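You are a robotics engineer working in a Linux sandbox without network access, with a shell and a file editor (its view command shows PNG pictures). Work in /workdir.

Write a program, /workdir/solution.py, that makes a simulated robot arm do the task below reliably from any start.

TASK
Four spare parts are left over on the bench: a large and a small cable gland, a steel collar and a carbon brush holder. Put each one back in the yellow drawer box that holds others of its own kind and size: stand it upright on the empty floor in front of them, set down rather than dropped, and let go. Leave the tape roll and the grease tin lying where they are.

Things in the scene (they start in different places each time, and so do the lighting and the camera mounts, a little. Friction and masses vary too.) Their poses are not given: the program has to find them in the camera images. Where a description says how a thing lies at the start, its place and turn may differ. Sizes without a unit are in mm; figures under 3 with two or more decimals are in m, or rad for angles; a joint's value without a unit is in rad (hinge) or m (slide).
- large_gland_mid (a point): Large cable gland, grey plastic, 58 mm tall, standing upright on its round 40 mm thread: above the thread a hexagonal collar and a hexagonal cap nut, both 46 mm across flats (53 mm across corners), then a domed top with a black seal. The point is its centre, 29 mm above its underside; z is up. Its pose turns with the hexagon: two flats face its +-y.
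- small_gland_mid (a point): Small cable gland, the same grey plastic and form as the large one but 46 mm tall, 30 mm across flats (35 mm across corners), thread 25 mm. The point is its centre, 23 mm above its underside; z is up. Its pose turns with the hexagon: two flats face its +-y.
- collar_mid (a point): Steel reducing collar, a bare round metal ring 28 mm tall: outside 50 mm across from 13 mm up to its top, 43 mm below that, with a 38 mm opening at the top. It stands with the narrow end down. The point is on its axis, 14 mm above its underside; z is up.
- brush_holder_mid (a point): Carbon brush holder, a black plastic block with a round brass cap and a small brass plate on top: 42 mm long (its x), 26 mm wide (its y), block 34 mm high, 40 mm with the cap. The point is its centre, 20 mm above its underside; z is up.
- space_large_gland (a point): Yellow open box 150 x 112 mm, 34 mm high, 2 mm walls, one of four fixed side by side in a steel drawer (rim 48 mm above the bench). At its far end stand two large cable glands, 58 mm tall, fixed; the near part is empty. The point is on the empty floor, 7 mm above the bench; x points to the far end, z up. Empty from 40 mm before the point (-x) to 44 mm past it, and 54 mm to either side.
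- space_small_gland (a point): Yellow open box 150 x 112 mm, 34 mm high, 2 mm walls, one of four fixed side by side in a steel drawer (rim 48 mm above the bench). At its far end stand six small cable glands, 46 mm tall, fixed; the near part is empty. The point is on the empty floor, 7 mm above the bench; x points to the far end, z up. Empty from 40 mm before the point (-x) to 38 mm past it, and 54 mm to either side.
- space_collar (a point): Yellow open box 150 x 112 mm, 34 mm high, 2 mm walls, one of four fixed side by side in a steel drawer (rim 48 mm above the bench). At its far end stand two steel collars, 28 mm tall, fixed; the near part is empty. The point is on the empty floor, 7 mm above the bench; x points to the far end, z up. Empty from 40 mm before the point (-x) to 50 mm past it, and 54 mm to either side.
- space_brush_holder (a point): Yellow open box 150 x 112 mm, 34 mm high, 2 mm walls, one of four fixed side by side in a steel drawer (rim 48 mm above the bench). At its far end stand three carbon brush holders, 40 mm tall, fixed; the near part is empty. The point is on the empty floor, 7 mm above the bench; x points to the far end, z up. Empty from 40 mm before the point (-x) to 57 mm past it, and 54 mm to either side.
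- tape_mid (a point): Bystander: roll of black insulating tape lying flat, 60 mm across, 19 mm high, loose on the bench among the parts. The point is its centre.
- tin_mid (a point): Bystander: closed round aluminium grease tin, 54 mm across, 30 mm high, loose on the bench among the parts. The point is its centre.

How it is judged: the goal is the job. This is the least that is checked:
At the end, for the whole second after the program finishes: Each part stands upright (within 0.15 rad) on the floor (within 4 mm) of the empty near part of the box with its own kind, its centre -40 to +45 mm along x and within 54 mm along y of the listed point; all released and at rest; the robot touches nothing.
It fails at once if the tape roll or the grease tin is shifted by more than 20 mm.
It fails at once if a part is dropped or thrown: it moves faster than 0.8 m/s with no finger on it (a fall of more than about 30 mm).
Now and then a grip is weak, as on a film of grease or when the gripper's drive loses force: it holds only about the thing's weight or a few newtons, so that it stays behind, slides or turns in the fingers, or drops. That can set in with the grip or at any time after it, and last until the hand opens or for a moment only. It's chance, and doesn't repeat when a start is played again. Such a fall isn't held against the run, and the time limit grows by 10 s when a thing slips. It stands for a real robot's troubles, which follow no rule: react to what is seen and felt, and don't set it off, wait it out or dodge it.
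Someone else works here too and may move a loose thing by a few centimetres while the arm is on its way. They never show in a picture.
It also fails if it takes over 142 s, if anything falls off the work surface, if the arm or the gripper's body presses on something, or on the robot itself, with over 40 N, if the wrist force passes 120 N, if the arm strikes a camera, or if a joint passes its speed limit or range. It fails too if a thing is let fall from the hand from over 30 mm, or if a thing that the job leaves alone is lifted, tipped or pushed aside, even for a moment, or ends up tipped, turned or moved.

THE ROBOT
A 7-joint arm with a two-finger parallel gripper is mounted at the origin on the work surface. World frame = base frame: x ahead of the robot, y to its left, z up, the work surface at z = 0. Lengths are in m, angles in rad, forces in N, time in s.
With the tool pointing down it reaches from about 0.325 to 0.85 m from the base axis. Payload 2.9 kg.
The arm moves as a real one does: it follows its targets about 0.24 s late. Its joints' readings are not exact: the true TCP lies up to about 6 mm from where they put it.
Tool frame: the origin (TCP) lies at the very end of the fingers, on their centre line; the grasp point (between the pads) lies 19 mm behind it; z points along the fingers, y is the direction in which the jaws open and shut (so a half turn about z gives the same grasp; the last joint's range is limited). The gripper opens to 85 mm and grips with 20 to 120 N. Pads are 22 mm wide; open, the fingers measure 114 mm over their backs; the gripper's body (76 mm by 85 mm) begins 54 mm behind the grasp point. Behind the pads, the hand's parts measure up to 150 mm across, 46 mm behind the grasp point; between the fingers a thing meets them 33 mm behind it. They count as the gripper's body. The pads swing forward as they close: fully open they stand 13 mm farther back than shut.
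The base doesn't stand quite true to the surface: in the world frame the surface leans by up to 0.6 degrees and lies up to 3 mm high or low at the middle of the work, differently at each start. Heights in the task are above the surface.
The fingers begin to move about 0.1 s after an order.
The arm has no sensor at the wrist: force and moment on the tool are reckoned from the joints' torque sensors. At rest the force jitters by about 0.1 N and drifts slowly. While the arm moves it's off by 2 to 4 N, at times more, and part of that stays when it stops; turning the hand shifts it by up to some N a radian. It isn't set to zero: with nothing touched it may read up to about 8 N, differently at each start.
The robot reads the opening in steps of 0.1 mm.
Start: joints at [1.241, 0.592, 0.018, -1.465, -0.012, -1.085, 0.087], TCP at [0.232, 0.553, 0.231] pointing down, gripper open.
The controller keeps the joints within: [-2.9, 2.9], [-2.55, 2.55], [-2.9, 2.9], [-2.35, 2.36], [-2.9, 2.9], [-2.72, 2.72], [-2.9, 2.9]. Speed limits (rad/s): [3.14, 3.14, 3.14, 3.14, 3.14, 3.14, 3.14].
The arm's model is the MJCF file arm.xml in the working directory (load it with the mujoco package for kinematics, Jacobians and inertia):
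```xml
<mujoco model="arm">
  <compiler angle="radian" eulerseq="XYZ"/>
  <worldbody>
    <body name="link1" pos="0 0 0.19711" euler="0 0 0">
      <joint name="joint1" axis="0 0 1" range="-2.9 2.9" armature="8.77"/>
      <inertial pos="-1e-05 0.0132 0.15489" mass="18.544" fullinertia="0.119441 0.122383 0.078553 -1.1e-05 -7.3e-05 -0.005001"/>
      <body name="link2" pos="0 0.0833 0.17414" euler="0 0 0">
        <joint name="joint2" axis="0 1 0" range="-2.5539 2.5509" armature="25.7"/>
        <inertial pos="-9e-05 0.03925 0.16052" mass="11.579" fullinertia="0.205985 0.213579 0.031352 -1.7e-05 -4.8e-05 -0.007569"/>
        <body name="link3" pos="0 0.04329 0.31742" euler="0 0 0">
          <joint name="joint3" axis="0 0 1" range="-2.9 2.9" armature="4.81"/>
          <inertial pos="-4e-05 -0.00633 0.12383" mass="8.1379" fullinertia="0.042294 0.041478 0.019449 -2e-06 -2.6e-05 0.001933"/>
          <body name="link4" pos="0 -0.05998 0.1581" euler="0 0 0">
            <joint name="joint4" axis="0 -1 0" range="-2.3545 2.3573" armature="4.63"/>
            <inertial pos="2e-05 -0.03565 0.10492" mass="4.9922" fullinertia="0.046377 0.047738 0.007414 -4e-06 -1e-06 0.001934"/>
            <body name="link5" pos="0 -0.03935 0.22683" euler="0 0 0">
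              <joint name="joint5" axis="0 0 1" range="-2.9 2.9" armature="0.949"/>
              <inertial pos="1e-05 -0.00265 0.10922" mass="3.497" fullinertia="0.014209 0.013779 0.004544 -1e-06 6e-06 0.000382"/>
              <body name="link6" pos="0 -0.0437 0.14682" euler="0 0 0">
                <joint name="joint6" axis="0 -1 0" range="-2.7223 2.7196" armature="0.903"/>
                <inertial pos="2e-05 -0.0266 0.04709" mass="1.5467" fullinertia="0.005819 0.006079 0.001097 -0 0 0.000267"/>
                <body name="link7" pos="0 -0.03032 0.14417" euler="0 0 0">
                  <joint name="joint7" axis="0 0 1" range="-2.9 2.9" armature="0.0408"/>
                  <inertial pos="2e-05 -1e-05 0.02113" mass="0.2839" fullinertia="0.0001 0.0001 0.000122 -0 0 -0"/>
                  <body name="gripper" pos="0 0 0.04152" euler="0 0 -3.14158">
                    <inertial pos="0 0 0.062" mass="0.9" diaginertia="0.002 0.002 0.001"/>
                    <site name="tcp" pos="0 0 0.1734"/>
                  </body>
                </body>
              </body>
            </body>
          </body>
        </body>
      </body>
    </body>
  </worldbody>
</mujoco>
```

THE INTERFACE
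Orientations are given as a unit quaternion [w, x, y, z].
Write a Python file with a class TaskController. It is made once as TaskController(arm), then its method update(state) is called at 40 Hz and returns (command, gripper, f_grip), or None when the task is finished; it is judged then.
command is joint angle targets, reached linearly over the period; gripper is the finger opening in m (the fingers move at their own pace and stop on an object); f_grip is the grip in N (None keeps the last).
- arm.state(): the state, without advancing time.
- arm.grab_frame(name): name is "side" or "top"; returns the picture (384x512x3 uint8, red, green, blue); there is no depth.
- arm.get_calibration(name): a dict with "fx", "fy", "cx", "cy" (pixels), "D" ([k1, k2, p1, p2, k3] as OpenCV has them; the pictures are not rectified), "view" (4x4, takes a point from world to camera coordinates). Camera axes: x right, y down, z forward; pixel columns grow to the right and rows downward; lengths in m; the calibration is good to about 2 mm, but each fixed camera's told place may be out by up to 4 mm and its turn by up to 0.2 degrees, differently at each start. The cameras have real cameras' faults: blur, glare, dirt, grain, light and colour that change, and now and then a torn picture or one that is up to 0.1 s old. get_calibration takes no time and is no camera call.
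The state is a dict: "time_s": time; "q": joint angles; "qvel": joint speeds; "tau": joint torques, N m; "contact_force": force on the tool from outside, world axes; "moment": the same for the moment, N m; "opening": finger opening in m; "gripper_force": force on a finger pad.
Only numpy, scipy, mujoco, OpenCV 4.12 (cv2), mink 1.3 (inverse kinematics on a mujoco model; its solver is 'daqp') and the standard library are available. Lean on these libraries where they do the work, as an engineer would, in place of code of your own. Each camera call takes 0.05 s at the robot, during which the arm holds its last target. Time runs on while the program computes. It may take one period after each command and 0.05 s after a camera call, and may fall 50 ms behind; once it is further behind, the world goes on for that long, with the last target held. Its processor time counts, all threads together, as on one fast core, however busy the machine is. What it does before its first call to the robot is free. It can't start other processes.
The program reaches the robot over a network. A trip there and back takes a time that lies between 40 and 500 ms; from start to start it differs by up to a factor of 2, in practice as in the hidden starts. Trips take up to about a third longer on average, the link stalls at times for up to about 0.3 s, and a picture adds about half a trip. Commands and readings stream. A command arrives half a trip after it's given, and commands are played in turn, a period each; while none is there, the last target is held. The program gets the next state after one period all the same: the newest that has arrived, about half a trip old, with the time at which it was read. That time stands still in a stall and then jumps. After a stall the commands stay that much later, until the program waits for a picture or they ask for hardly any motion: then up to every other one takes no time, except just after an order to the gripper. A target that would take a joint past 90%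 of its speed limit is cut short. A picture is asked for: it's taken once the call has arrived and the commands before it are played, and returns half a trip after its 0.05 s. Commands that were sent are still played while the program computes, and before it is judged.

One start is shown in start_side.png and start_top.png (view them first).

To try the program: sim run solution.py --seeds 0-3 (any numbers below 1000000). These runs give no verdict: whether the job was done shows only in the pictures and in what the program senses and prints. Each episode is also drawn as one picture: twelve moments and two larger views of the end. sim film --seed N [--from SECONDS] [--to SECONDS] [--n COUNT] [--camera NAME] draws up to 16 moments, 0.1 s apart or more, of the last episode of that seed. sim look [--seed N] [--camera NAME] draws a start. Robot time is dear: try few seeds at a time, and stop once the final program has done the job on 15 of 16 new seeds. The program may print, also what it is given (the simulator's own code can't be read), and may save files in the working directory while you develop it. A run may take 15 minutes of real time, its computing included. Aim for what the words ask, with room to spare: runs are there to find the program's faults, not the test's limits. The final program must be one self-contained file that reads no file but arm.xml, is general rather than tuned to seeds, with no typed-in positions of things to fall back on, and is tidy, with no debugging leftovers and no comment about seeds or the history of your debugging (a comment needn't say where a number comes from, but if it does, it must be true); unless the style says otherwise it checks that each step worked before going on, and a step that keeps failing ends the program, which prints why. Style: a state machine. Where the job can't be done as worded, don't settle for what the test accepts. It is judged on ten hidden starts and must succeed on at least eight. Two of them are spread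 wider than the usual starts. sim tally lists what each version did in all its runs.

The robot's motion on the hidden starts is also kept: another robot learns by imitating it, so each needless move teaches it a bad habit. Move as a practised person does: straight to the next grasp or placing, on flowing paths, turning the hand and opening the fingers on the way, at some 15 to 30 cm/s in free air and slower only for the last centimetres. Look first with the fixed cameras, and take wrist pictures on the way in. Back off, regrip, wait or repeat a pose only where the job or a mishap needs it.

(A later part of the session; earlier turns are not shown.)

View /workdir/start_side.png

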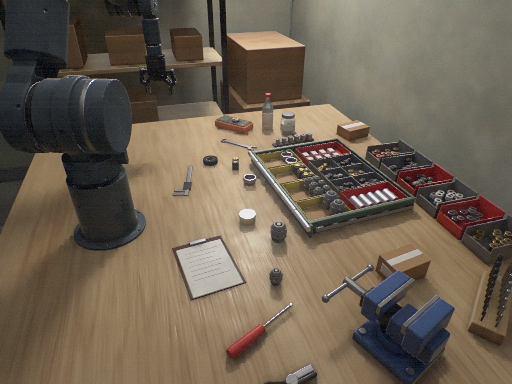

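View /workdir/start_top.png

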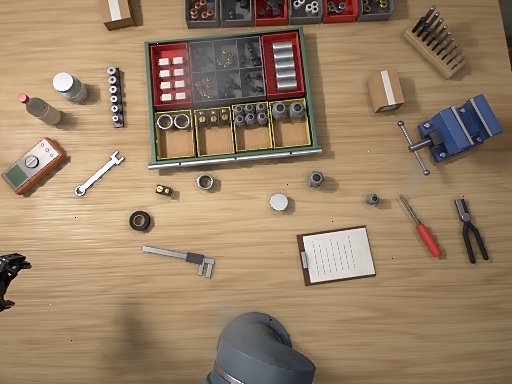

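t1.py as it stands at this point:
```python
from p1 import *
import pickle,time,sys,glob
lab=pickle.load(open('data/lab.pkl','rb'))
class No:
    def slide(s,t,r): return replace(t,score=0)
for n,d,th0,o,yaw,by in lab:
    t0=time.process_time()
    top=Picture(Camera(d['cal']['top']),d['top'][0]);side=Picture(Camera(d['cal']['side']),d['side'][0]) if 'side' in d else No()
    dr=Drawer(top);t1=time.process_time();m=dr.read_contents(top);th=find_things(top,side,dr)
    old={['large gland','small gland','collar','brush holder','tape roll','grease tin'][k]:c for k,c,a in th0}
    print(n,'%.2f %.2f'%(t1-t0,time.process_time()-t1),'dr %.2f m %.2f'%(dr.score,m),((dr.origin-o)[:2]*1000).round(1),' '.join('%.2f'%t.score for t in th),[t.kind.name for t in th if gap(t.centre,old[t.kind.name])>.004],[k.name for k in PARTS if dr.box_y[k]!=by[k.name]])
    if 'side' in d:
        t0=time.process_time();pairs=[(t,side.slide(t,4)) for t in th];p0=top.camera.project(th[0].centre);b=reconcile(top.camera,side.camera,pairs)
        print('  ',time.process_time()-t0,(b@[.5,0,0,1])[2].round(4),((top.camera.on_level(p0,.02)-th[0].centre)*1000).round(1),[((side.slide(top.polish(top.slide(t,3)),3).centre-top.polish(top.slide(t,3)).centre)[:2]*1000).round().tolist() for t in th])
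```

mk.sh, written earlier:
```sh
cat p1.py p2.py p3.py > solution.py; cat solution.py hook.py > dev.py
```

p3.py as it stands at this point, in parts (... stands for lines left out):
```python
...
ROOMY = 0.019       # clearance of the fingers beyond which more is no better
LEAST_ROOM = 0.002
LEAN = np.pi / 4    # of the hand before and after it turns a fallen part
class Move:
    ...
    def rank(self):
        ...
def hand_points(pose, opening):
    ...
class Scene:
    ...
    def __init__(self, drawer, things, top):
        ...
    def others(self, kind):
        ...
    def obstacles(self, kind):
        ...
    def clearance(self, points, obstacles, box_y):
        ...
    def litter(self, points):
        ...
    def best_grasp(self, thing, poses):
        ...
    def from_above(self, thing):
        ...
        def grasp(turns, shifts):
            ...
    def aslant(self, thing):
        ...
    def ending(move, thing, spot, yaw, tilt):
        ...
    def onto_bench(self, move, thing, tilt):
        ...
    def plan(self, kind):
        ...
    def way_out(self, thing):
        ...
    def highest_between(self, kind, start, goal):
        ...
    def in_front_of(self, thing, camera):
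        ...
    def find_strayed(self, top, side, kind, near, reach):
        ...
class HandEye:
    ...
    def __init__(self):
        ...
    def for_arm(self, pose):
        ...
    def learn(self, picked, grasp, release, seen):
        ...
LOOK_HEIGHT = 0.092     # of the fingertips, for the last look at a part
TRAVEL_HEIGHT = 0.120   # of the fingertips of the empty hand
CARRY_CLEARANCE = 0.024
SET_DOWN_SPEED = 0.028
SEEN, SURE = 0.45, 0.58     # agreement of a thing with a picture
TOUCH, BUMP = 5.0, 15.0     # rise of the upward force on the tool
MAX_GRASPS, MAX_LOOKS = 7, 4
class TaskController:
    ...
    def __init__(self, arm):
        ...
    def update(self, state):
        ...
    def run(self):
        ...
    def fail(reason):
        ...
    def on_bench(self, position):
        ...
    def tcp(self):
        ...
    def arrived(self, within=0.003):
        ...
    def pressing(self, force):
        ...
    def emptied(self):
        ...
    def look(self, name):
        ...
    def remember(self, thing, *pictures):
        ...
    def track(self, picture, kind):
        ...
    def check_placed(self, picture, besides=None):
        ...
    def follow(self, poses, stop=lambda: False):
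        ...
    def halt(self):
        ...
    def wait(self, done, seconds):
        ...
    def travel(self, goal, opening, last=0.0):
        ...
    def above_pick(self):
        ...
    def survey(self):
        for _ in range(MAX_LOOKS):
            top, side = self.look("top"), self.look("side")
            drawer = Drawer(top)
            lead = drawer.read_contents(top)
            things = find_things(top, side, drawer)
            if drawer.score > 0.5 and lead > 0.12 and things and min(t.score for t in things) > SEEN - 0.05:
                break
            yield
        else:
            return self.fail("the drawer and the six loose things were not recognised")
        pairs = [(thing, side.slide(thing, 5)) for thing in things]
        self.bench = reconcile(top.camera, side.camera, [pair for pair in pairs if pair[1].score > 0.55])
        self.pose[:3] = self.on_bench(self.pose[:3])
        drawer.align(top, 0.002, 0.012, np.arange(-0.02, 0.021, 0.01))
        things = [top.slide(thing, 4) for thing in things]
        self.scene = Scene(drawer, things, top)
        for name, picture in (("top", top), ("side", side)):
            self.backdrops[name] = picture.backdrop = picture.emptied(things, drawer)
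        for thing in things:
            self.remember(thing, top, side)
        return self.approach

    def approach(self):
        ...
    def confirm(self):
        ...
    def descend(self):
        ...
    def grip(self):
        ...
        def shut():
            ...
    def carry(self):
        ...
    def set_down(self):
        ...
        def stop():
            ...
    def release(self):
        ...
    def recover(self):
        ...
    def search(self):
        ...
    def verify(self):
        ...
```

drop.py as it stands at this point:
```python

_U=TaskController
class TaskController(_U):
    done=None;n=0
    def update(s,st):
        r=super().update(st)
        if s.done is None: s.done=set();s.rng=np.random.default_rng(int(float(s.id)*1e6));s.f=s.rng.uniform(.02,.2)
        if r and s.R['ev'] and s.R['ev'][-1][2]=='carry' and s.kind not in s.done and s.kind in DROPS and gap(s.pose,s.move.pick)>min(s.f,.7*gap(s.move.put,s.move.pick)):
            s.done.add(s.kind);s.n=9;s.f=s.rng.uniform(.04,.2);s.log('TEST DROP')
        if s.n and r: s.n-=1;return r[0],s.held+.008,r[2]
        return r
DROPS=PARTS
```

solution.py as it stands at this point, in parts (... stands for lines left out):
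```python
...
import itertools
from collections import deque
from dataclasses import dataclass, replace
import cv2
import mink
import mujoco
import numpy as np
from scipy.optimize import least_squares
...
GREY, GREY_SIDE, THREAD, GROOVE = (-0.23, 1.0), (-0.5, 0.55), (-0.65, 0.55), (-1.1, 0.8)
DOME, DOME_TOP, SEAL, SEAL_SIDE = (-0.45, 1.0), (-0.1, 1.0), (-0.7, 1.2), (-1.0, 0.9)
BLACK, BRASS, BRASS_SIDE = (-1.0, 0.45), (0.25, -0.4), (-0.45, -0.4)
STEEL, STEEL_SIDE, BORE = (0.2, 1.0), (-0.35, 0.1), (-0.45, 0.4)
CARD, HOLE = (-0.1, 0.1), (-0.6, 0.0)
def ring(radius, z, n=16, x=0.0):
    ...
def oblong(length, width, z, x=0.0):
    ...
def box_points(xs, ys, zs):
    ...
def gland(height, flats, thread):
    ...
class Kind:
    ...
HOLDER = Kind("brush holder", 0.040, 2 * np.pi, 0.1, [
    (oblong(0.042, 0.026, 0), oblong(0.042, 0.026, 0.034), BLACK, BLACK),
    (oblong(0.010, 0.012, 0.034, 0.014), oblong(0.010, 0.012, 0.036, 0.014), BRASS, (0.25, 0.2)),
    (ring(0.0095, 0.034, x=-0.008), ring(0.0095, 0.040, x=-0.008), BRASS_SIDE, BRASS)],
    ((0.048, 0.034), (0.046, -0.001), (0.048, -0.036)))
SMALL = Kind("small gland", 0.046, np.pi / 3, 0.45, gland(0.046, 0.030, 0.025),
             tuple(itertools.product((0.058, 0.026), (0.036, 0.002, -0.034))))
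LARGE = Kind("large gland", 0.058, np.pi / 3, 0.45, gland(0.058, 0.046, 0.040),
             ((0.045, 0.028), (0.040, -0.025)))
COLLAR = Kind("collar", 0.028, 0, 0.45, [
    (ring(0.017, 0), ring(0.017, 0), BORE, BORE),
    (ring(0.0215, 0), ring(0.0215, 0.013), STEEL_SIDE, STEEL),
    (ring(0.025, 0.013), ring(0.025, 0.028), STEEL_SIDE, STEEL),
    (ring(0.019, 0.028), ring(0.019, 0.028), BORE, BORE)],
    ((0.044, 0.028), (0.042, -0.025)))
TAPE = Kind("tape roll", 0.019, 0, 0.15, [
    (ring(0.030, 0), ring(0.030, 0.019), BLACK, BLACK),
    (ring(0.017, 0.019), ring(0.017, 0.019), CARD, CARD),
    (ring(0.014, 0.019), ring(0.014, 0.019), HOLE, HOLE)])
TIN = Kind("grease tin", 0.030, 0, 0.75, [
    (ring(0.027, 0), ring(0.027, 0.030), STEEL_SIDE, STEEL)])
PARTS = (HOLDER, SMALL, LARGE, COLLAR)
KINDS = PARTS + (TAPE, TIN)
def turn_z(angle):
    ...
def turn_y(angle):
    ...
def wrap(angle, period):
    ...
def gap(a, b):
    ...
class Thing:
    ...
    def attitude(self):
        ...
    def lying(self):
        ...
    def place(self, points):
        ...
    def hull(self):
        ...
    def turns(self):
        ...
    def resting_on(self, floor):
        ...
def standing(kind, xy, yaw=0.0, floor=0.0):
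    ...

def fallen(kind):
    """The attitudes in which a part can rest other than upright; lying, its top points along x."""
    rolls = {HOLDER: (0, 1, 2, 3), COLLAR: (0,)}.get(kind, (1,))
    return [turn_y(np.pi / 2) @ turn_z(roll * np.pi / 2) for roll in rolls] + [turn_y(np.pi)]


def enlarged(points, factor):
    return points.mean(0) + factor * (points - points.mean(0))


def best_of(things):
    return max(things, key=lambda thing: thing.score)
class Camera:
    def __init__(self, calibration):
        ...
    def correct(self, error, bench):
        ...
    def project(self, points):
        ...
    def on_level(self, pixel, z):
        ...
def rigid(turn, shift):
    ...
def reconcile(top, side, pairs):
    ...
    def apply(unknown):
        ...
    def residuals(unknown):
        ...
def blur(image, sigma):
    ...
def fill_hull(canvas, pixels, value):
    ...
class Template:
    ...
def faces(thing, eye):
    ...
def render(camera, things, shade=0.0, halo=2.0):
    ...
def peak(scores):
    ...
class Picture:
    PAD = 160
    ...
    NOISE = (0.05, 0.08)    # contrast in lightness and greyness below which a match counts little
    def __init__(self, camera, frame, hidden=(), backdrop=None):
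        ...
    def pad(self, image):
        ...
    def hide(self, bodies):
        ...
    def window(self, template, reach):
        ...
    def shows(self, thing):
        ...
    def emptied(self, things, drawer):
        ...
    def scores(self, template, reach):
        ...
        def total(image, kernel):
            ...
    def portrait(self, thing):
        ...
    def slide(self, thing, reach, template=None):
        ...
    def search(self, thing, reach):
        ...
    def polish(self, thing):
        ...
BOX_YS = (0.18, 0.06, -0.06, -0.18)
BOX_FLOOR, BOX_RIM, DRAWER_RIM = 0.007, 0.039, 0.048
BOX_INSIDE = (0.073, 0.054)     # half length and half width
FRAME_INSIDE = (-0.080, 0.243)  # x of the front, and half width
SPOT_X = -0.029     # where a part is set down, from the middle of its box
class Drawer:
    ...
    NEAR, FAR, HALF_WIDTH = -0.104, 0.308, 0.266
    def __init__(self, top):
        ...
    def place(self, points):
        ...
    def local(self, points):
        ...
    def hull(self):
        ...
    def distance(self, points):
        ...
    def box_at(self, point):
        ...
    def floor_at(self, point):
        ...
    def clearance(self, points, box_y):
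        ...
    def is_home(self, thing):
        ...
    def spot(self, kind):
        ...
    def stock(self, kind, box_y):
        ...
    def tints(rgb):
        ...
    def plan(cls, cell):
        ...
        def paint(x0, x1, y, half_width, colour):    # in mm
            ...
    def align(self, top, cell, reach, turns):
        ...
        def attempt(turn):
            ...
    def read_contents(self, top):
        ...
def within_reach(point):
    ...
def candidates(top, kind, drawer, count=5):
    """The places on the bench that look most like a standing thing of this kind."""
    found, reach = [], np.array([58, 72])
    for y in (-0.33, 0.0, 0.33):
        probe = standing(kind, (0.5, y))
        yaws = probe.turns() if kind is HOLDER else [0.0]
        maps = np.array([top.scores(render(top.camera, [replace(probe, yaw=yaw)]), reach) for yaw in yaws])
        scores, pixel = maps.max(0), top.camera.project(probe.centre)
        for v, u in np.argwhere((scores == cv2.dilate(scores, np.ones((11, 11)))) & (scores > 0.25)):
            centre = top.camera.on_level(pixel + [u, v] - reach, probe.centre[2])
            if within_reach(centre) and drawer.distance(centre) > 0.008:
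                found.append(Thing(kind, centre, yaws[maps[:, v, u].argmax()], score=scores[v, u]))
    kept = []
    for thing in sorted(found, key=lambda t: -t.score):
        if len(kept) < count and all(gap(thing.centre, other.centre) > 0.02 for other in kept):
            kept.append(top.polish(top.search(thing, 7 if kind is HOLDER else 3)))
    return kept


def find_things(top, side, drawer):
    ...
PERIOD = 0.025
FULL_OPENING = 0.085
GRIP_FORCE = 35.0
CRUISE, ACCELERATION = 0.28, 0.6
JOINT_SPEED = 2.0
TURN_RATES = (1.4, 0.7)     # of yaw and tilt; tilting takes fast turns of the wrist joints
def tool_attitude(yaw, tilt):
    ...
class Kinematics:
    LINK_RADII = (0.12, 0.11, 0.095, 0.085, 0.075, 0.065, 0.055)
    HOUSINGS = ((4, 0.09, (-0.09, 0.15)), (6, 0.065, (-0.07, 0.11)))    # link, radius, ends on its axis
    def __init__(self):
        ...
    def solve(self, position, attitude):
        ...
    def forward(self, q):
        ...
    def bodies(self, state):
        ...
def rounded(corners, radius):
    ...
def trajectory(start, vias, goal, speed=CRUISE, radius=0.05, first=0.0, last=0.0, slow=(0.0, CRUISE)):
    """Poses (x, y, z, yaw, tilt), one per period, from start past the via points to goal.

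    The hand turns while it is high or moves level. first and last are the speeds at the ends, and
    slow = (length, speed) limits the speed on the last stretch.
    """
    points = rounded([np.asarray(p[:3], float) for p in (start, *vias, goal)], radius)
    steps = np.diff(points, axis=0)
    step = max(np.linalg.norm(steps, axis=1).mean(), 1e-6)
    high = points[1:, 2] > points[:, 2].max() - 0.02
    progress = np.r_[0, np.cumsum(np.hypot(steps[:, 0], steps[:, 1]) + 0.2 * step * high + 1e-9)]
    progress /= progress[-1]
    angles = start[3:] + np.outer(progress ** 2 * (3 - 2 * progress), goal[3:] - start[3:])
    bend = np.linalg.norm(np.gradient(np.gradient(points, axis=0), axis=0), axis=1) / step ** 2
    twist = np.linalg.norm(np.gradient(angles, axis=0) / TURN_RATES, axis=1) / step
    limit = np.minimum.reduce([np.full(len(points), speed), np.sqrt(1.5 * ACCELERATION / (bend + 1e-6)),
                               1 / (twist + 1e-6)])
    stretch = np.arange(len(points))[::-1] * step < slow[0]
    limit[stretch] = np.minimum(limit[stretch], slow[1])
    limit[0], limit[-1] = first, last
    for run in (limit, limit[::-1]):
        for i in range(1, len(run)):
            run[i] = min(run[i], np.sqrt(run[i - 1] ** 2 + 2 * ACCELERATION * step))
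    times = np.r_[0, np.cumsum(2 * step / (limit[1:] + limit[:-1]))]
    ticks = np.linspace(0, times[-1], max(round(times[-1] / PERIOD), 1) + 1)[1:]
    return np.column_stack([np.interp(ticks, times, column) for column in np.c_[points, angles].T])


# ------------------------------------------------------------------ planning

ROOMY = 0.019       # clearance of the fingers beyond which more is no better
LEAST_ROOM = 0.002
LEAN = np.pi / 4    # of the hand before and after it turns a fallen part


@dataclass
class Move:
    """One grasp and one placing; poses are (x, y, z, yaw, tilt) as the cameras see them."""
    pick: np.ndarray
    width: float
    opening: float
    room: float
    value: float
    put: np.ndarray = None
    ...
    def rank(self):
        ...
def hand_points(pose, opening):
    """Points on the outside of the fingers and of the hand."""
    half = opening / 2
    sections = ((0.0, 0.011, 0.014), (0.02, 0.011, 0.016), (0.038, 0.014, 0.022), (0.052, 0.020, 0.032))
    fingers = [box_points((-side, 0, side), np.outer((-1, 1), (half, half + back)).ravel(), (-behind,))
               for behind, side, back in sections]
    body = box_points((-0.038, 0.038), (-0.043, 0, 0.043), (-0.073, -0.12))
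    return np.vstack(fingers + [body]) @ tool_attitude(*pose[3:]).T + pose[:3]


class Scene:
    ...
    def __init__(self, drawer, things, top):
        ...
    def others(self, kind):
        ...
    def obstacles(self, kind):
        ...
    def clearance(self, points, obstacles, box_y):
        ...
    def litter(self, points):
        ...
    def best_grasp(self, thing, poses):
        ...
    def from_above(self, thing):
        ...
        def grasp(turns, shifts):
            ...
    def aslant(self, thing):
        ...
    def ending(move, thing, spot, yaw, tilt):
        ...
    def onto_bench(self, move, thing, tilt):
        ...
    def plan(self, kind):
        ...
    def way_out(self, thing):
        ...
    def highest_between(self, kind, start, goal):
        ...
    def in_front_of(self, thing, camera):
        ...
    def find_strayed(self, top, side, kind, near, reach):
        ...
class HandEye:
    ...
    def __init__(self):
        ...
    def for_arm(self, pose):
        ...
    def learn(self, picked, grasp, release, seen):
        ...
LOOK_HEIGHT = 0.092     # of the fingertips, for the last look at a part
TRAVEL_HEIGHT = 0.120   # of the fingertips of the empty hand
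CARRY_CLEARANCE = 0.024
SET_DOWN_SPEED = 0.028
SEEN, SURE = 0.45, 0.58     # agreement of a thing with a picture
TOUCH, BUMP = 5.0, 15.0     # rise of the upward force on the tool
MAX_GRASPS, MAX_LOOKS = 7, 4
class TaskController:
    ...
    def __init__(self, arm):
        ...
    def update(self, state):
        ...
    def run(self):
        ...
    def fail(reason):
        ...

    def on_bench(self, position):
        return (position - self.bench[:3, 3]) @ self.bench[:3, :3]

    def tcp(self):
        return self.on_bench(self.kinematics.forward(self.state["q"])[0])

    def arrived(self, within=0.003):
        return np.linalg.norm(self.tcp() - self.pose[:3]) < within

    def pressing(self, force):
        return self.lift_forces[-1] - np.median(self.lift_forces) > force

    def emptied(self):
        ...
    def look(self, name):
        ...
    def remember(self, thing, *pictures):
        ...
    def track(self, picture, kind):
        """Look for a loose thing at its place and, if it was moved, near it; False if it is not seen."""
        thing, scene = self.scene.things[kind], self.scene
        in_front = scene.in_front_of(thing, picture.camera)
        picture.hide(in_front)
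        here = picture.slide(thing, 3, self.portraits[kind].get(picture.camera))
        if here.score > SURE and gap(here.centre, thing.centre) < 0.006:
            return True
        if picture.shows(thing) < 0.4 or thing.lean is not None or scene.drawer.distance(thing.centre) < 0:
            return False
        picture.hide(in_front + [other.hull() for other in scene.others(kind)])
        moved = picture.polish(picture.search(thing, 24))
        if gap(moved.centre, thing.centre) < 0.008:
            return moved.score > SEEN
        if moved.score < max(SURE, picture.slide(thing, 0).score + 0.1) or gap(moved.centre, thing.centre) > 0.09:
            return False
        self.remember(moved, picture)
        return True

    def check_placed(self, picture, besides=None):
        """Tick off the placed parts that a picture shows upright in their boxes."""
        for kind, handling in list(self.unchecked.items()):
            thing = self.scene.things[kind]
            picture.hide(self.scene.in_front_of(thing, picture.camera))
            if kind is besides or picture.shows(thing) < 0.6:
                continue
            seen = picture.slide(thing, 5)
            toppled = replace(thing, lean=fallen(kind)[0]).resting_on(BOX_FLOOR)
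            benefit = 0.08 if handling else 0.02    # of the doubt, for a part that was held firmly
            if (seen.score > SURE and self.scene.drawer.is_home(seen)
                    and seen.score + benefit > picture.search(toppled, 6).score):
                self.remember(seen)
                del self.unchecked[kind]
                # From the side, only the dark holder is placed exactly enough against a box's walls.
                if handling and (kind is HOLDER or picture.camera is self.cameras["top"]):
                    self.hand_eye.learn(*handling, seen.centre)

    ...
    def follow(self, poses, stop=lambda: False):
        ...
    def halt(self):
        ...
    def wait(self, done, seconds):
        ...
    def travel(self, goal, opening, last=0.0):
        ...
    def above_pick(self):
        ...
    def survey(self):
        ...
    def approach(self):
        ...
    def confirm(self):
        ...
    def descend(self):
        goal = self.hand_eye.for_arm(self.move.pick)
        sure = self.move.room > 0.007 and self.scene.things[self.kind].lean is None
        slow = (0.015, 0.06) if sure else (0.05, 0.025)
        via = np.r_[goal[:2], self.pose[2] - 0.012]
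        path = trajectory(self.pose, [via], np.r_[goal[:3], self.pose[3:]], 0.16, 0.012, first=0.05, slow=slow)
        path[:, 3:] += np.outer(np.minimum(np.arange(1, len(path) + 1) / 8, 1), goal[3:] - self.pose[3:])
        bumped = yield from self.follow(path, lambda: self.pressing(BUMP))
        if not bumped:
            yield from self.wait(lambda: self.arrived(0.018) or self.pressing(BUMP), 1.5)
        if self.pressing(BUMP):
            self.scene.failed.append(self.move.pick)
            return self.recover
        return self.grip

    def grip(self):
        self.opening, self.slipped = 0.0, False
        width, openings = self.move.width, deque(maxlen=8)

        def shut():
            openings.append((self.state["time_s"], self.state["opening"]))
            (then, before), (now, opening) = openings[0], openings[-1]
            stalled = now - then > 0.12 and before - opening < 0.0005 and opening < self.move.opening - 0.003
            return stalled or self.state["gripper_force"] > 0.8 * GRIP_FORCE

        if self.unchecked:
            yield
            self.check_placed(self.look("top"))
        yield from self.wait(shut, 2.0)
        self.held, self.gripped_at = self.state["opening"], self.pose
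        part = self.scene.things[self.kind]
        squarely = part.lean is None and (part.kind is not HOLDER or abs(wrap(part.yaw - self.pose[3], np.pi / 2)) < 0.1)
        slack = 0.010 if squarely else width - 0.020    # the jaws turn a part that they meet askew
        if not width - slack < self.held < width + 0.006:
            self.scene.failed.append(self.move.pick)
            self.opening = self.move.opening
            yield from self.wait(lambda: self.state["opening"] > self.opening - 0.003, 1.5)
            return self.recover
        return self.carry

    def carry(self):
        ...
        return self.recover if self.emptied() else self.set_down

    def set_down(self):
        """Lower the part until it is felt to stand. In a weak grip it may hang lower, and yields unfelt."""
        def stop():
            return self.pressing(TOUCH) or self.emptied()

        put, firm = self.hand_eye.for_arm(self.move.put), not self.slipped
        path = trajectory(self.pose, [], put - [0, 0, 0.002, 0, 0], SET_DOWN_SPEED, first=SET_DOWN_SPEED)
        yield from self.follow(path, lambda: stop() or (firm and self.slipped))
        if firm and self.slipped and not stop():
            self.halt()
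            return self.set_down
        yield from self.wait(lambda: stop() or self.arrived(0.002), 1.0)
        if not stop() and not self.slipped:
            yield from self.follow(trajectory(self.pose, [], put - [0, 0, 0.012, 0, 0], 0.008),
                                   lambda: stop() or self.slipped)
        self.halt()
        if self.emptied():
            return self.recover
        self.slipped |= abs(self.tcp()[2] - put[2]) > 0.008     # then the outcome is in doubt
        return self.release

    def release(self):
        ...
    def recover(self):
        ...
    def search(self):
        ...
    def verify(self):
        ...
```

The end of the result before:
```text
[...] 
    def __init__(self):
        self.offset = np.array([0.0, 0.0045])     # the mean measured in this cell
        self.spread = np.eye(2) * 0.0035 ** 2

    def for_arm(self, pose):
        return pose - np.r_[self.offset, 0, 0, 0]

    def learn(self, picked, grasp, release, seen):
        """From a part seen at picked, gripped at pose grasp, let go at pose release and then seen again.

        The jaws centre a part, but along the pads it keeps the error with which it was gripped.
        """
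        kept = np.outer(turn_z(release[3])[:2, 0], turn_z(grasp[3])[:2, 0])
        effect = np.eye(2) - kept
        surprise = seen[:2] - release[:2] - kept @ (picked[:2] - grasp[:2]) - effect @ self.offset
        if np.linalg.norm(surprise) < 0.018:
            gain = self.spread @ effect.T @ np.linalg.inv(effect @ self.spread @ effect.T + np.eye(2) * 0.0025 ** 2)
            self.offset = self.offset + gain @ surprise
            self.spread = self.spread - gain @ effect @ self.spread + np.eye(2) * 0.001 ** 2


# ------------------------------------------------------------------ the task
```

```bash
cd /workdir; python3 - <<'E'
def rep(a,b):
    global s
    assert a in s,a
    s=s.replace(a,b)
s=open('p3.py').read()
rep('''        self.remember(moved, picture)
        return True''','''        if self.grasps.get(kind, 0) > 1 and picture.search(toppled(moved), 6).score > moved.score:
            return False
        self.remember(moved, picture)
        return True''')
rep('''            toppled = replace(thing, lean=fallen(kind)[0]).resting_on(BOX_FLOOR)
''','')
rep("picture.search(toppled, 6)","picture.search(toppled(thing), 6)")
rep('''        def stop():
            return self.pressing(TOUCH) or self.emptied()

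        put, firm = self.hand_eye.for_arm(self.move.put), not self.slipped
''','''        put, firm = self.hand_eye.for_arm(self.move.put), not self.slipped

        def stop():
            return self.pressing(TOUCH if self.tcp()[2] < put[2] + 0.008 else BUMP) or self.emptied()

''')
rep('''        goal = self.hand_eye.for_arm(self.move.pick)
        sure''','''        if not (yield from self.wait(lambda: abs(self.state["opening"] - self.opening) < 0.02, 2.0)):
            return self.fail("the fingers did not reach their opening")
        goal = self.hand_eye.for_arm(self.move.pick)
        sure''')
rep('''        squarely = part.lean is None and (part.kind is not HOLDER or abs(wrap(part.yaw - self.pose[3], np.pi / 2)) < 0.1)
        slack = 0.010 if squarely else width - 0.020    # the jaws turn a part that they meet askew
        if not width - slack < self.held < width + 0.006:''','''        askew = part.kind is HOLDER and abs(wrap(part.yaw - self.pose[3], np.pi / 2)) > 0.1
        least = 0.020 if askew or part.lean is not None else width - 0.010      # the jaws may turn those
        if not least < self.held < width + 0.006:''')
rep("def arrived(self, within=0.003)","def arrived(self, within)")
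rep("# From the side, only the dark holder is placed exactly enough against a box's walls.","# Against the box's walls, the side camera locates only the dark holder well enough.")
rep('''    width: float
    opening: float
    room: float
    value: float
''','''    width: float
    opening: float
    room: float     # least clearance of the open fingers, from the part and from all else
    value: float    # room, less penalties
''')
rep('''    sections = ((0.0, 0.011''','''    # distance behind the tips, half width, thickness
    sections = ((0.0, 0.011''')
open('p3.py','w').write(s)
s=open('p1.py').read()
rep('''def enlarged(''','''def toppled(thing):
    return replace(thing, lean=fallen(thing.kind)[0]).resting_on(thing.hull()[:, 2].min())


def enlarged(''')
rep("np.array([58, 72])","np.array([58, 74])") if False else None
print([l for l in s.split('\n') if 'reach = [], ' in l or '(0.5, y)' in l])
open('p1.py','w').write(s)
E
sh mk.sh; OMP_NUM_THREADS=1 python3 t1.py | awk '/\[.[a-z]/ && !/small gland., .large/{print} END{print NR}'; sed -n '1,/^# -* the arm/p' solution.py | sed -n '1,30p;175,420p'
```

```text
['    found, reach = [], np.array([58, 72])', '        probe = standing(kind, (0.5, y))']
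60
"""Put four spare parts back into the drawer boxes that hold their kind.

Things are found by matching rendered models against the two fixed cameras. A state machine
then picks and places one part after the other and checks each step by sight or by feel.
Positions are in the bench frame (z = 0 on the bench) unless said otherwise.
"""
import itertools
from collections import deque
from dataclasses import dataclass, replace

import cv2
import mink
import mujoco
import numpy as np
from scipy.optimize import least_squares

cv2.setNumThreads(1)

# ------------------------------------------------------------------ models of the things

# A surface's look is (lightness, greyness), with the wood of the bench at (0, 0).
GREY, GREY_SIDE, THREAD, GROOVE = (-0.23, 1.0), (-0.5, 0.55), (-0.65, 0.55), (-1.1, 0.8)
DOME, DOME_TOP, SEAL, SEAL_SIDE = (-0.45, 1.0), (-0.1, 1.0), (-0.7, 1.2), (-1.0, 0.9)
BLACK, BRASS, BRASS_SIDE = (-1.0, 0.45), (0.25, -0.4), (-0.45, -0.4)
STEEL, STEEL_SIDE, BORE = (0.2, 1.0), (-0.35, 0.1), (-0.45, 0.4)
CARD, HOLE = (-0.1, 0.1), (-0.6, 0.0)


def ring(radius, z, n=16, x=0.0):
    angles = 2 * np.pi * np.arange(n) / n
        self.rotation = view[:3, :3]
        self.position = -self.rotation.T @ view[:3, 3]

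    def project(self, points):
        local = (np.reshape(points, (-1, 3)) - self.position) @ self.rotation.T
        # The lens model folds back far outside the picture, so such points are projected at its limit.
        beyond = np.maximum(np.hypot(local[:, 0], local[:, 1]) / local[:, 2] / 0.9, 1)[:, None]
        local[:, :2] /= beyond
        pixels = cv2.projectPoints(local, np.zeros(3), np.zeros(3), self.matrix, self.distortion)[0][:, 0]
        pixels = self.matrix[:2, 2] + (pixels - self.matrix[:2, 2]) * beyond
        return pixels.reshape(np.shape(points)[:-1] + (2,))

    def on_level(self, pixel, z):
        flat = cv2.undistortPoints(np.reshape(pixel, (1, 1, 2)).astype(float), self.matrix, self.distortion)
        ray = self.rotation.T @ np.append(flat.ravel(), 1)
        return self.position + ray * (z - self.position[2]) / ray[2]


def rigid(turn, shift):
    matrix = np.eye(4)
    matrix[:3, :3], matrix[:3, 3] = cv2.Rodrigues(np.asarray(turn, float))[0], shift
    return matrix


def reconcile(top, side, pairs):
    """Correct both cameras so that they agree on things seen in both; returns the bench's pose."""
    camera_spread = [np.radians(0.09)] * 3 + [0.002] * 3
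    spread = np.array(camera_spread * 2 + [np.radians(0.25)] * 2 + [0.0018])
    middle = np.array([0.55, 0.0, 0.0])
    pixels = [(top.project(a.centre), side.project(b.centre), a.centre[2]) for a, b in pairs]

    def apply(unknown):
        error = unknown * spread
        bench = rigid([0, 0, 0], middle) @ rigid([*error[12:14], 0], [0, 0, error[14]]) @ rigid([0, 0, 0], -middle)
        top.correct(error[:6], bench)
        side.correct(error[6:12], bench)
        return bench

    def residuals(unknown):
        apply(unknown)
        misses = [side.project(top.on_level(a, z)) - b for a, b, z in pixels]
        return np.concatenate([unknown, np.arcsinh(np.ravel(misses) / 0.5)])

    return apply(least_squares(residuals, np.zeros(len(spread)), max_nfev=8).x)


def blur(image, sigma):
    return cv2.GaussianBlur(image, (0, 0), sigma)


def fill_hull(canvas, pixels, value):
    cv2.fillConvexPoly(canvas, cv2.convexHull(np.rint(pixels * 16).astype(np.int32)), value, shift=4)


@dataclass
class Template:
    channels: tuple     # lightness and greyness
    covers: tuple       # how much of each pixel the things fill, as blurred in each channel
    weight: np.ndarray
    corner: np.ndarray
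    by_colour: float


def faces(thing, eye):
    """The convex patches (points, look) that make up a thing as seen from eye, in drawing order."""
    top_first = thing.attitude[:, 2] @ (eye - thing.centre) < 0
    for lower, upper, side, top in thing.kind.solids[::-1 if top_first else 1]:
        lower, upper = thing.place(lower), thing.place(upper)
        if side == GROOVE and not thing.lying:      # the cameras don't see into it
            side = top = GREY_SIDE
        yield np.vstack([lower, upper]), side
        if thing.lying:     # its sides are lit as far as they face up
            along = np.roll(lower, -1, axis=0) - lower
            normals = np.cross(along, thing.attitude[:, 2]) / np.linalg.norm(along, axis=1)[:, None]
            lit = np.array([min(top[0], GREY[0]), top[1]])
            for i in np.flatnonzero((normals[:, 2] > 0.3) & (normals @ (eye - thing.centre) > 0)):
                ends = [i, (i + 1) % len(lower)]
                yield np.vstack([lower[ends], upper[ends]]), side + (lit - side) * normals[i, 2]
        yield (lower if top_first else upper), (side if thing.lying else top)


def render(camera, things, shade=0.0, halo=2.0):
    """The expected look of things against wood of the given lightness, with halo pixels of it around them."""
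    zoom, margin = 4, round(2 * halo)
    patches = [face for thing in things for face in faces(thing, camera.position)]
    pixels = camera.project(np.vstack([points for points, _ in patches]))
    corner = np.floor(pixels.min(0)).astype(int) - margin
    width, height = np.ceil(pixels.max(0)).astype(int) + margin + 1 - corner
    canvas = np.zeros((height * zoom, width * zoom, 3), np.float32)
    canvas[..., 0] = shade
    pixels = (pixels - corner + 0.5) * zoom - 0.5
    for points, look in patches:
        fill_hull(canvas, pixels[:len(points)], (*look, 1))
        pixels = pixels[len(points):]
    light, grey, cover = cv2.split(cv2.resize(canvas, (width, height), interpolation=cv2.INTER_AREA))
    weight = np.maximum(cover, 0.65 * np.minimum(10 * blur(cover, halo), 1))
    return Template((blur(light, 0.5), blur(grey, 1.2)), (blur(cover, 0.5), blur(cover, 1.2)),
                    weight, corner, things[0].kind.by_colour)


def peak(scores):
    """The best score and its (column, row), to a fraction of a pixel."""
    _, best, _, (u, v) = cv2.minMaxLoc(scores)
    place = np.array([u, v], float)
    for axis, (line, i) in enumerate(((scores[v], u), (scores[:, u], v))):
        if 0 < i < len(line) - 1:
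            curve = 2 * line[i] - line[i - 1] - line[i + 1] + 1e-9
            step = (line[i + 1] - line[i - 1]) / (2 * curve)
            place[axis] += step
            best += min(curve * step ** 2 / 2, 0.03)
    return best, place


class Picture:
    PAD = 160
    halo = 2.0              # pixels around a thing that count in matching it
    NOISE = (0.05, 0.08)    # contrast in lightness and greyness below which a match counts little

    def __init__(self, camera, frame, hidden=(), backdrop=None):
        self.camera, self.rgb, self.backdrop = camera, frame.astype(np.float32), backdrop
        red, green, blue = cv2.split(self.rgb)
        light = np.log((red + green + blue) / 3 + 40) - 5
        grey = 4 * blur(blue - 0.7 * red - 0.3 * green, 0.5) / blur(blue + (red + green) / 2 + 30, 1.3)
        self.channels = [self.pad(light), self.pad(grey)]
        # Overexposed wood is white, and colour then tells little.
        self.colourful = float(np.clip((-np.median(grey[150:300:4, 140:400:4]) - 0.1) / 0.35, 0.25, 1))
        self.clear = self.pad(np.ones_like(light))
        self.hide(hidden)
        self.clear = self.visible

    def pad(self, image):
        return cv2.copyMakeBorder(image, *[self.PAD] * 4, cv2.BORDER_CONSTANT, value=0)

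    def hide(self, bodies):
        """Leave out what lies behind these convex bodies (point sets), besides the arm."""
        self.visible = self.clear.copy()
        for points in bodies:
            fill_hull(self.visible, self.camera.project(points) + self.PAD, 0)

    def window(self, template, reach):
        u, v = template.corner - reach + self.PAD
        rows, columns = template.weight.shape
        return np.s_[v:v + rows + 2 * reach[1], u:u + columns + 2 * reach[0]]

    def shows(self, thing):
        """The share of the thing that is in view."""
        template = render(self.camera, [thing])
        return np.average(self.visible[self.window(template, (0, 0))], weights=template.weight)

    def emptied(self, things, drawer):
        """The channels with the things painted out and the wood at zero: a backdrop for later pictures."""
        mask = np.zeros(self.clear.shape, np.uint8)
        for thing in things:
            fill_hull(mask, self.camera.project(thing.hull()) + self.PAD, 1)
        mask = cv2.dilate(mask, np.ones((5, 5)))
        bench = box_points(np.linspace(0.33, 0.6, 12), np.linspace(-0.4, 0.4, 20), (0,))
        u, v = self.camera.project(bench[drawer.distance(bench) > 0.03]).astype(int).T + self.PAD
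        # Inpainting works on the scale of grey levels.
        return [cv2.inpaint((channel - np.median(channel[v, u])) * 100, mask, 2, cv2.INPAINT_NS) / 100
                for channel in self.channels]

    def scores(self, template, reach):
        """Weighted, masked correlation with the picture for shifts up to reach = (columns, rows).

        With a backdrop, what has changed in the picture is compared with what the things would change.
        """
        window, weight = self.window(template, reach), template.weight
        visible = self.visible[window]
        whole = visible.min() == 1

        def total(image, kernel):
            if image is visible and whole:
                return (weight * kernel).sum()
            return cv2.matchTemplate(image, weight * kernel, cv2.TM_CCORR)

        count = total(visible, 1) + 1e-3
        score, by_colour = 0, template.by_colour * self.colourful
        for k, share in enumerate((1 - by_colour, by_colour)):
            seen, want, cover = self.channels[k][window] * visible, template.channels[k], template.covers[k]
            sum_want, sum_square, shared = total(visible, want), total(visible, want * want), 0
            if self.backdrop:
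                behind = self.backdrop[k][window] * visible
                seen = seen - behind
                sum_want = sum_want - total(behind, cover)
                sum_square = sum_square - 2 * total(behind, want * cover) + total(behind * behind, cover * cover)
                shared = -total(seen * behind, cover)
            mean_seen, mean_want = total(seen, 1) / count, sum_want / count
            spread_seen = np.abs(total(seen * seen, 1) / count - mean_seen ** 2) + self.NOISE[k] ** 2
            spread_want = np.abs(sum_square / count - mean_want ** 2) + 0.003
            shared = (shared + total(seen, want)) / count - mean_seen * mean_want
            score = score + share * shared / np.sqrt(spread_seen * spread_want)
        return (score * np.clip((count / weight.sum() - 0.25) / 0.3, 0, 1)).astype(np.float32)

    def portrait(self, thing):
        """A template cut from this picture: how the thing stands out from the backdrop."""
        template = render(self.camera, [thing])
        window = self.window(template, (0, 0))
        change = [channel[window] - behind[window] for channel, behind in zip(self.channels, self.backdrop)]
        return replace(template, channels=change, covers=(0, 0), weight=template.weight * self.visible[window])

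    def slide(self, thing, reach, template=None):
        """The thing shifted level, by up to reach pixels, to where it agrees best with the picture."""
        reach = np.broadcast_to(reach, 2)
        score, place = peak(self.scores(template or render(self.camera, [thing], halo=self.halo), reach))
        centre = self.camera.on_level(self.camera.project(thing.centre) + place - reach, thing.centre[2])
        return replace(thing, centre=centre, score=score)

    def search(self, thing, reach):
        """The thing shifted and roughly turned to where it agrees best."""
        return best_of(self.slide(replace(thing, yaw=yaw), reach) for yaw in thing.turns())

    def polish(self, thing):
        if len(thing.turns()) > 1:
            step = 0.2
            trio = [self.slide(replace(thing, yaw=thing.yaw + i * step), 2) for i in (-1, 0, 1)]
            a, b, c = (t.score for t in trio)
            shift = np.clip((c - a) / (2 * max(2 * b - a - c, 1e-6)), -1.3, 1.3)
            thing = replace(trio[1], yaw=thing.yaw + shift * step)
        return self.slide(thing, 2)


BOX_YS = (0.18, 0.06, -0.06, -0.18)
BOX_FLOOR, BOX_RIM, DRAWER_RIM = 0.007, 0.039, 0.048
BOX_INSIDE = (0.073, 0.054)     # half length and half width
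FRAME_INSIDE = (-0.080, 0.243)  # x of the front, and half width
SPOT_X = -0.029     # where a part is set down, from the middle of its box


class Drawer:
    """Its frame lies at the middle of the row of yellow boxes, x toward their far end."""
    NEAR, FAR, HALF_WIDTH = -0.104, 0.308, 0.266

    def __init__(self, top):
        self.origin, self.yaw, self.score = np.array([0.62, 0.0, 0.0]), 0.0, 0.0
        self.box_y = {}
        self.align(top, 0.006, 0.21, np.arange(-0.36, 0.37, 0.04))
        self.align(top, 0.002, 0.014, np.arange(-0.03, 0.031, 0.01))

    def place(self, points):
        return np.asarray(points) @ turn_z(self.yaw).T + self.origin

    def local(self, points):
        return (np.asarray(points) - self.origin) @ turn_z(self.yaw)

    def hull(self):
        return self.place(box_points((self.NEAR, self.FAR), (-self.HALF_WIDTH, self.HALF_WIDTH), (0, DRAWER_RIM)))
```

```bash
cd /workdir; python3 - <<'E'
s=open('p1.py').read()
s=s.replace("np.array([58, 72])","np.array([58, 72])").replace("standing(kind, (0.5, y))","standing(kind, (0.49, y))")
s=s.replace("    PAD = 160\n    halo = 2.0              # pixels around a thing that count in matching it\n    NOISE = (0.05, 0.08)    # contrast in lightness and greyness below which a match counts little\n","    PAD = 160               # margin around the picture for searches near its edge\n    NOISE = (0.05, 0.08)    # contrast in lightness and greyness below which a match counts little\n    halo = 2.0              # pixels around a thing that count in matching it\n")
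s=s.replace("def emptied(self, things, drawer)","def without(self, things, drawer)")
open('p1.py','w').write(s)
E
sed -i 's/picture.emptied(things/picture.without(things/' p3.py; sed -i 's/\.emptied(th/.without(th/g' t6.py; grep -n "reach = \[\]" -A3 p1.py
```

```text
523:    found, reach = [], np.array([58, 72])
524-    for y in (-0.33, 0.0, 0.33):
525-        probe = standing(kind, (0.49, y))
526-        yaws = probe.turns() if kind is HOLDER else [0.0]
```

```bash
cd /workdir; sh mk.sh; OMP_NUM_THREADS=1 python3 t1.py | awk '/\[.[a-z]/ && !/small gland., .large/{print} END{print NR}'; cat dev.py drop.py > devdrop2.py; echo 'DROPS=(LARGE,)' >> devdrop2.py; sed -i 's/min(s.f,.7\*gap/min(9,.97*gap/' devdrop2.py; sim run devdrop2.py --seeds 6-7 | cut -c1-150
```

```text
60
seed 6: ran (34.67 s, 1.62 s of it while the program computed)
  peaks (forces smoothed over 0.04 s; joint_speed as a share of its limit): {'wrist_N': 54.78, 'joint_speed': 0.55}
  printed:
    id 1.127500
    0.38 scores [0.68, 0.82, 0.78, 0.71, 0.85, 0.82]
    6.84 brush holder held 25.3/26.0 room 24 open 74 [ 0.42 -0.4   0.01  1.35  0.  ] -> [ 0.56 -0.2   0.02 -0.02  0.  ]
    9.78    down 0.8 
    11.80    placed brush holder 0.78 [ 4.1 -0.1] off [2.2 3.5]
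    13.34 large gland held 51.8/53.1 room 16 open 85 [ 0.39 -0.17  0.02  0.4   0.  ] -> [ 0.56 -0.08  0.02 -0.02  0.  ]
    14.72 TEST DROP
    15.22    down 39.0 SLIPPED F 27
    17.26    unchecked large gland shows 0.86 sc 0.63
    18.73 small gland held 32.8/34.6 room 13 open 71 [ 0.42 -0.05  0.01 -0.74  0.  ] -> [ 0.57  0.16  0.02 -0.02  0.  ]
    21.61    down 1.3 
    21.88    unchecked large gland shows 1.00 sc 0.41
    24.18    unchecked large gland shows 0.86 sc 0.63
    24.18    placed small gland 0.78 [-0.8  2.2] off [2.2 3.5]
    25.47    unchecked large gland shows 1.00 sc 0.43
    25.73 collar held 47.1/50.0 room 18 open 85 [ 0.36  0.41  0.01 -0.02  0.  ] -> [ 0.56  0.04  0.02 -0.02  0.  ]
    29.29    down -1.0 
    30.84    unchecked large gland shows 0.86 sc 0.64
    30.84    placed collar 0.80 [3.7 0.2] off [2.2 3.5]
    31.22    unchecked large gland shows 1.00 sc 0.42
    32.92 SEARCH large gland [587. -65.  30.] yaw 1.57 LYING sc 0.72 frame 13
    Stopped: there is no room to grip the large gland.
seed 7: ran (35.19 s, 1.4 s of it while the program computed)
  peaks (forces smoothed over 0.04 s; joint_speed as a share of its limit): {'wrist_N': 32.95, 'joint_speed': 0.5}
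  printed:
    id 1.105515
    0.35 scores [0.75, 0.84, 0.83, 0.73, 0.88, 0.87]
    5.11 small gland held 32.8/34.6 room 24 open 83 [0.41 0.12 0.01 1.32 0.  ] -> [ 0.64  0.17  0.02 -0.05  0.  ]
    5.85 RECOVER [403. 112.  50.] minF 2.9192326962947845
    8.32 small gland held 32.7/34.6 room 24 open 83 [0.41 0.12 0.01 1.32 0.  ] -> [ 0.64  0.17  0.02 -0.05  0.  ]
    11.14    down 2.8 
    13.87    placed small gland 0.68 [0.4 3.5] off [0.  4.5]
    15.20 large gland held 52.1/53.1 room 16 open 85 [ 0.46 -0.04  0.02 -1.01  0.  ] -> [ 0.63 -0.07  0.02 -0.05  0.  ]
    16.57 TEST DROP
    17.22    down 44.1 SLIPPED F 0
    17.25 RECOVER [621. -80.  69.] minF 0.0
    19.49 SEARCH large gland [644. -87.  30.] yaw 5.10 LYING sc 0.73 frame 6
    23.62 collar held 47.8/49.9 room 17 open 85 [ 0.45 -0.28  0.01 -0.05  0.  ] -> [ 0.64  0.29  0.02 -0.05  0.  ]
    27.56    down 6.1 
    29.56    placed collar 0.75 [-0.5  8.3] off [0.  4.5]
    30.87 brush holder held 25.5/26.0 room 10 open 46 [ 0.49  0.25  0.01 -0.82  0.  ] -> [ 0.63  0.05  0.02 -0.05  0.  ]
    33.51    down 1.6 
    Stopped: there is no room to grip the large gland.
seed 6 drawn, picture: /workdir/pics/film_28_6.png
seed 7 drawn, picture: /workdir/pics/film_28_7.png
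2 run
```

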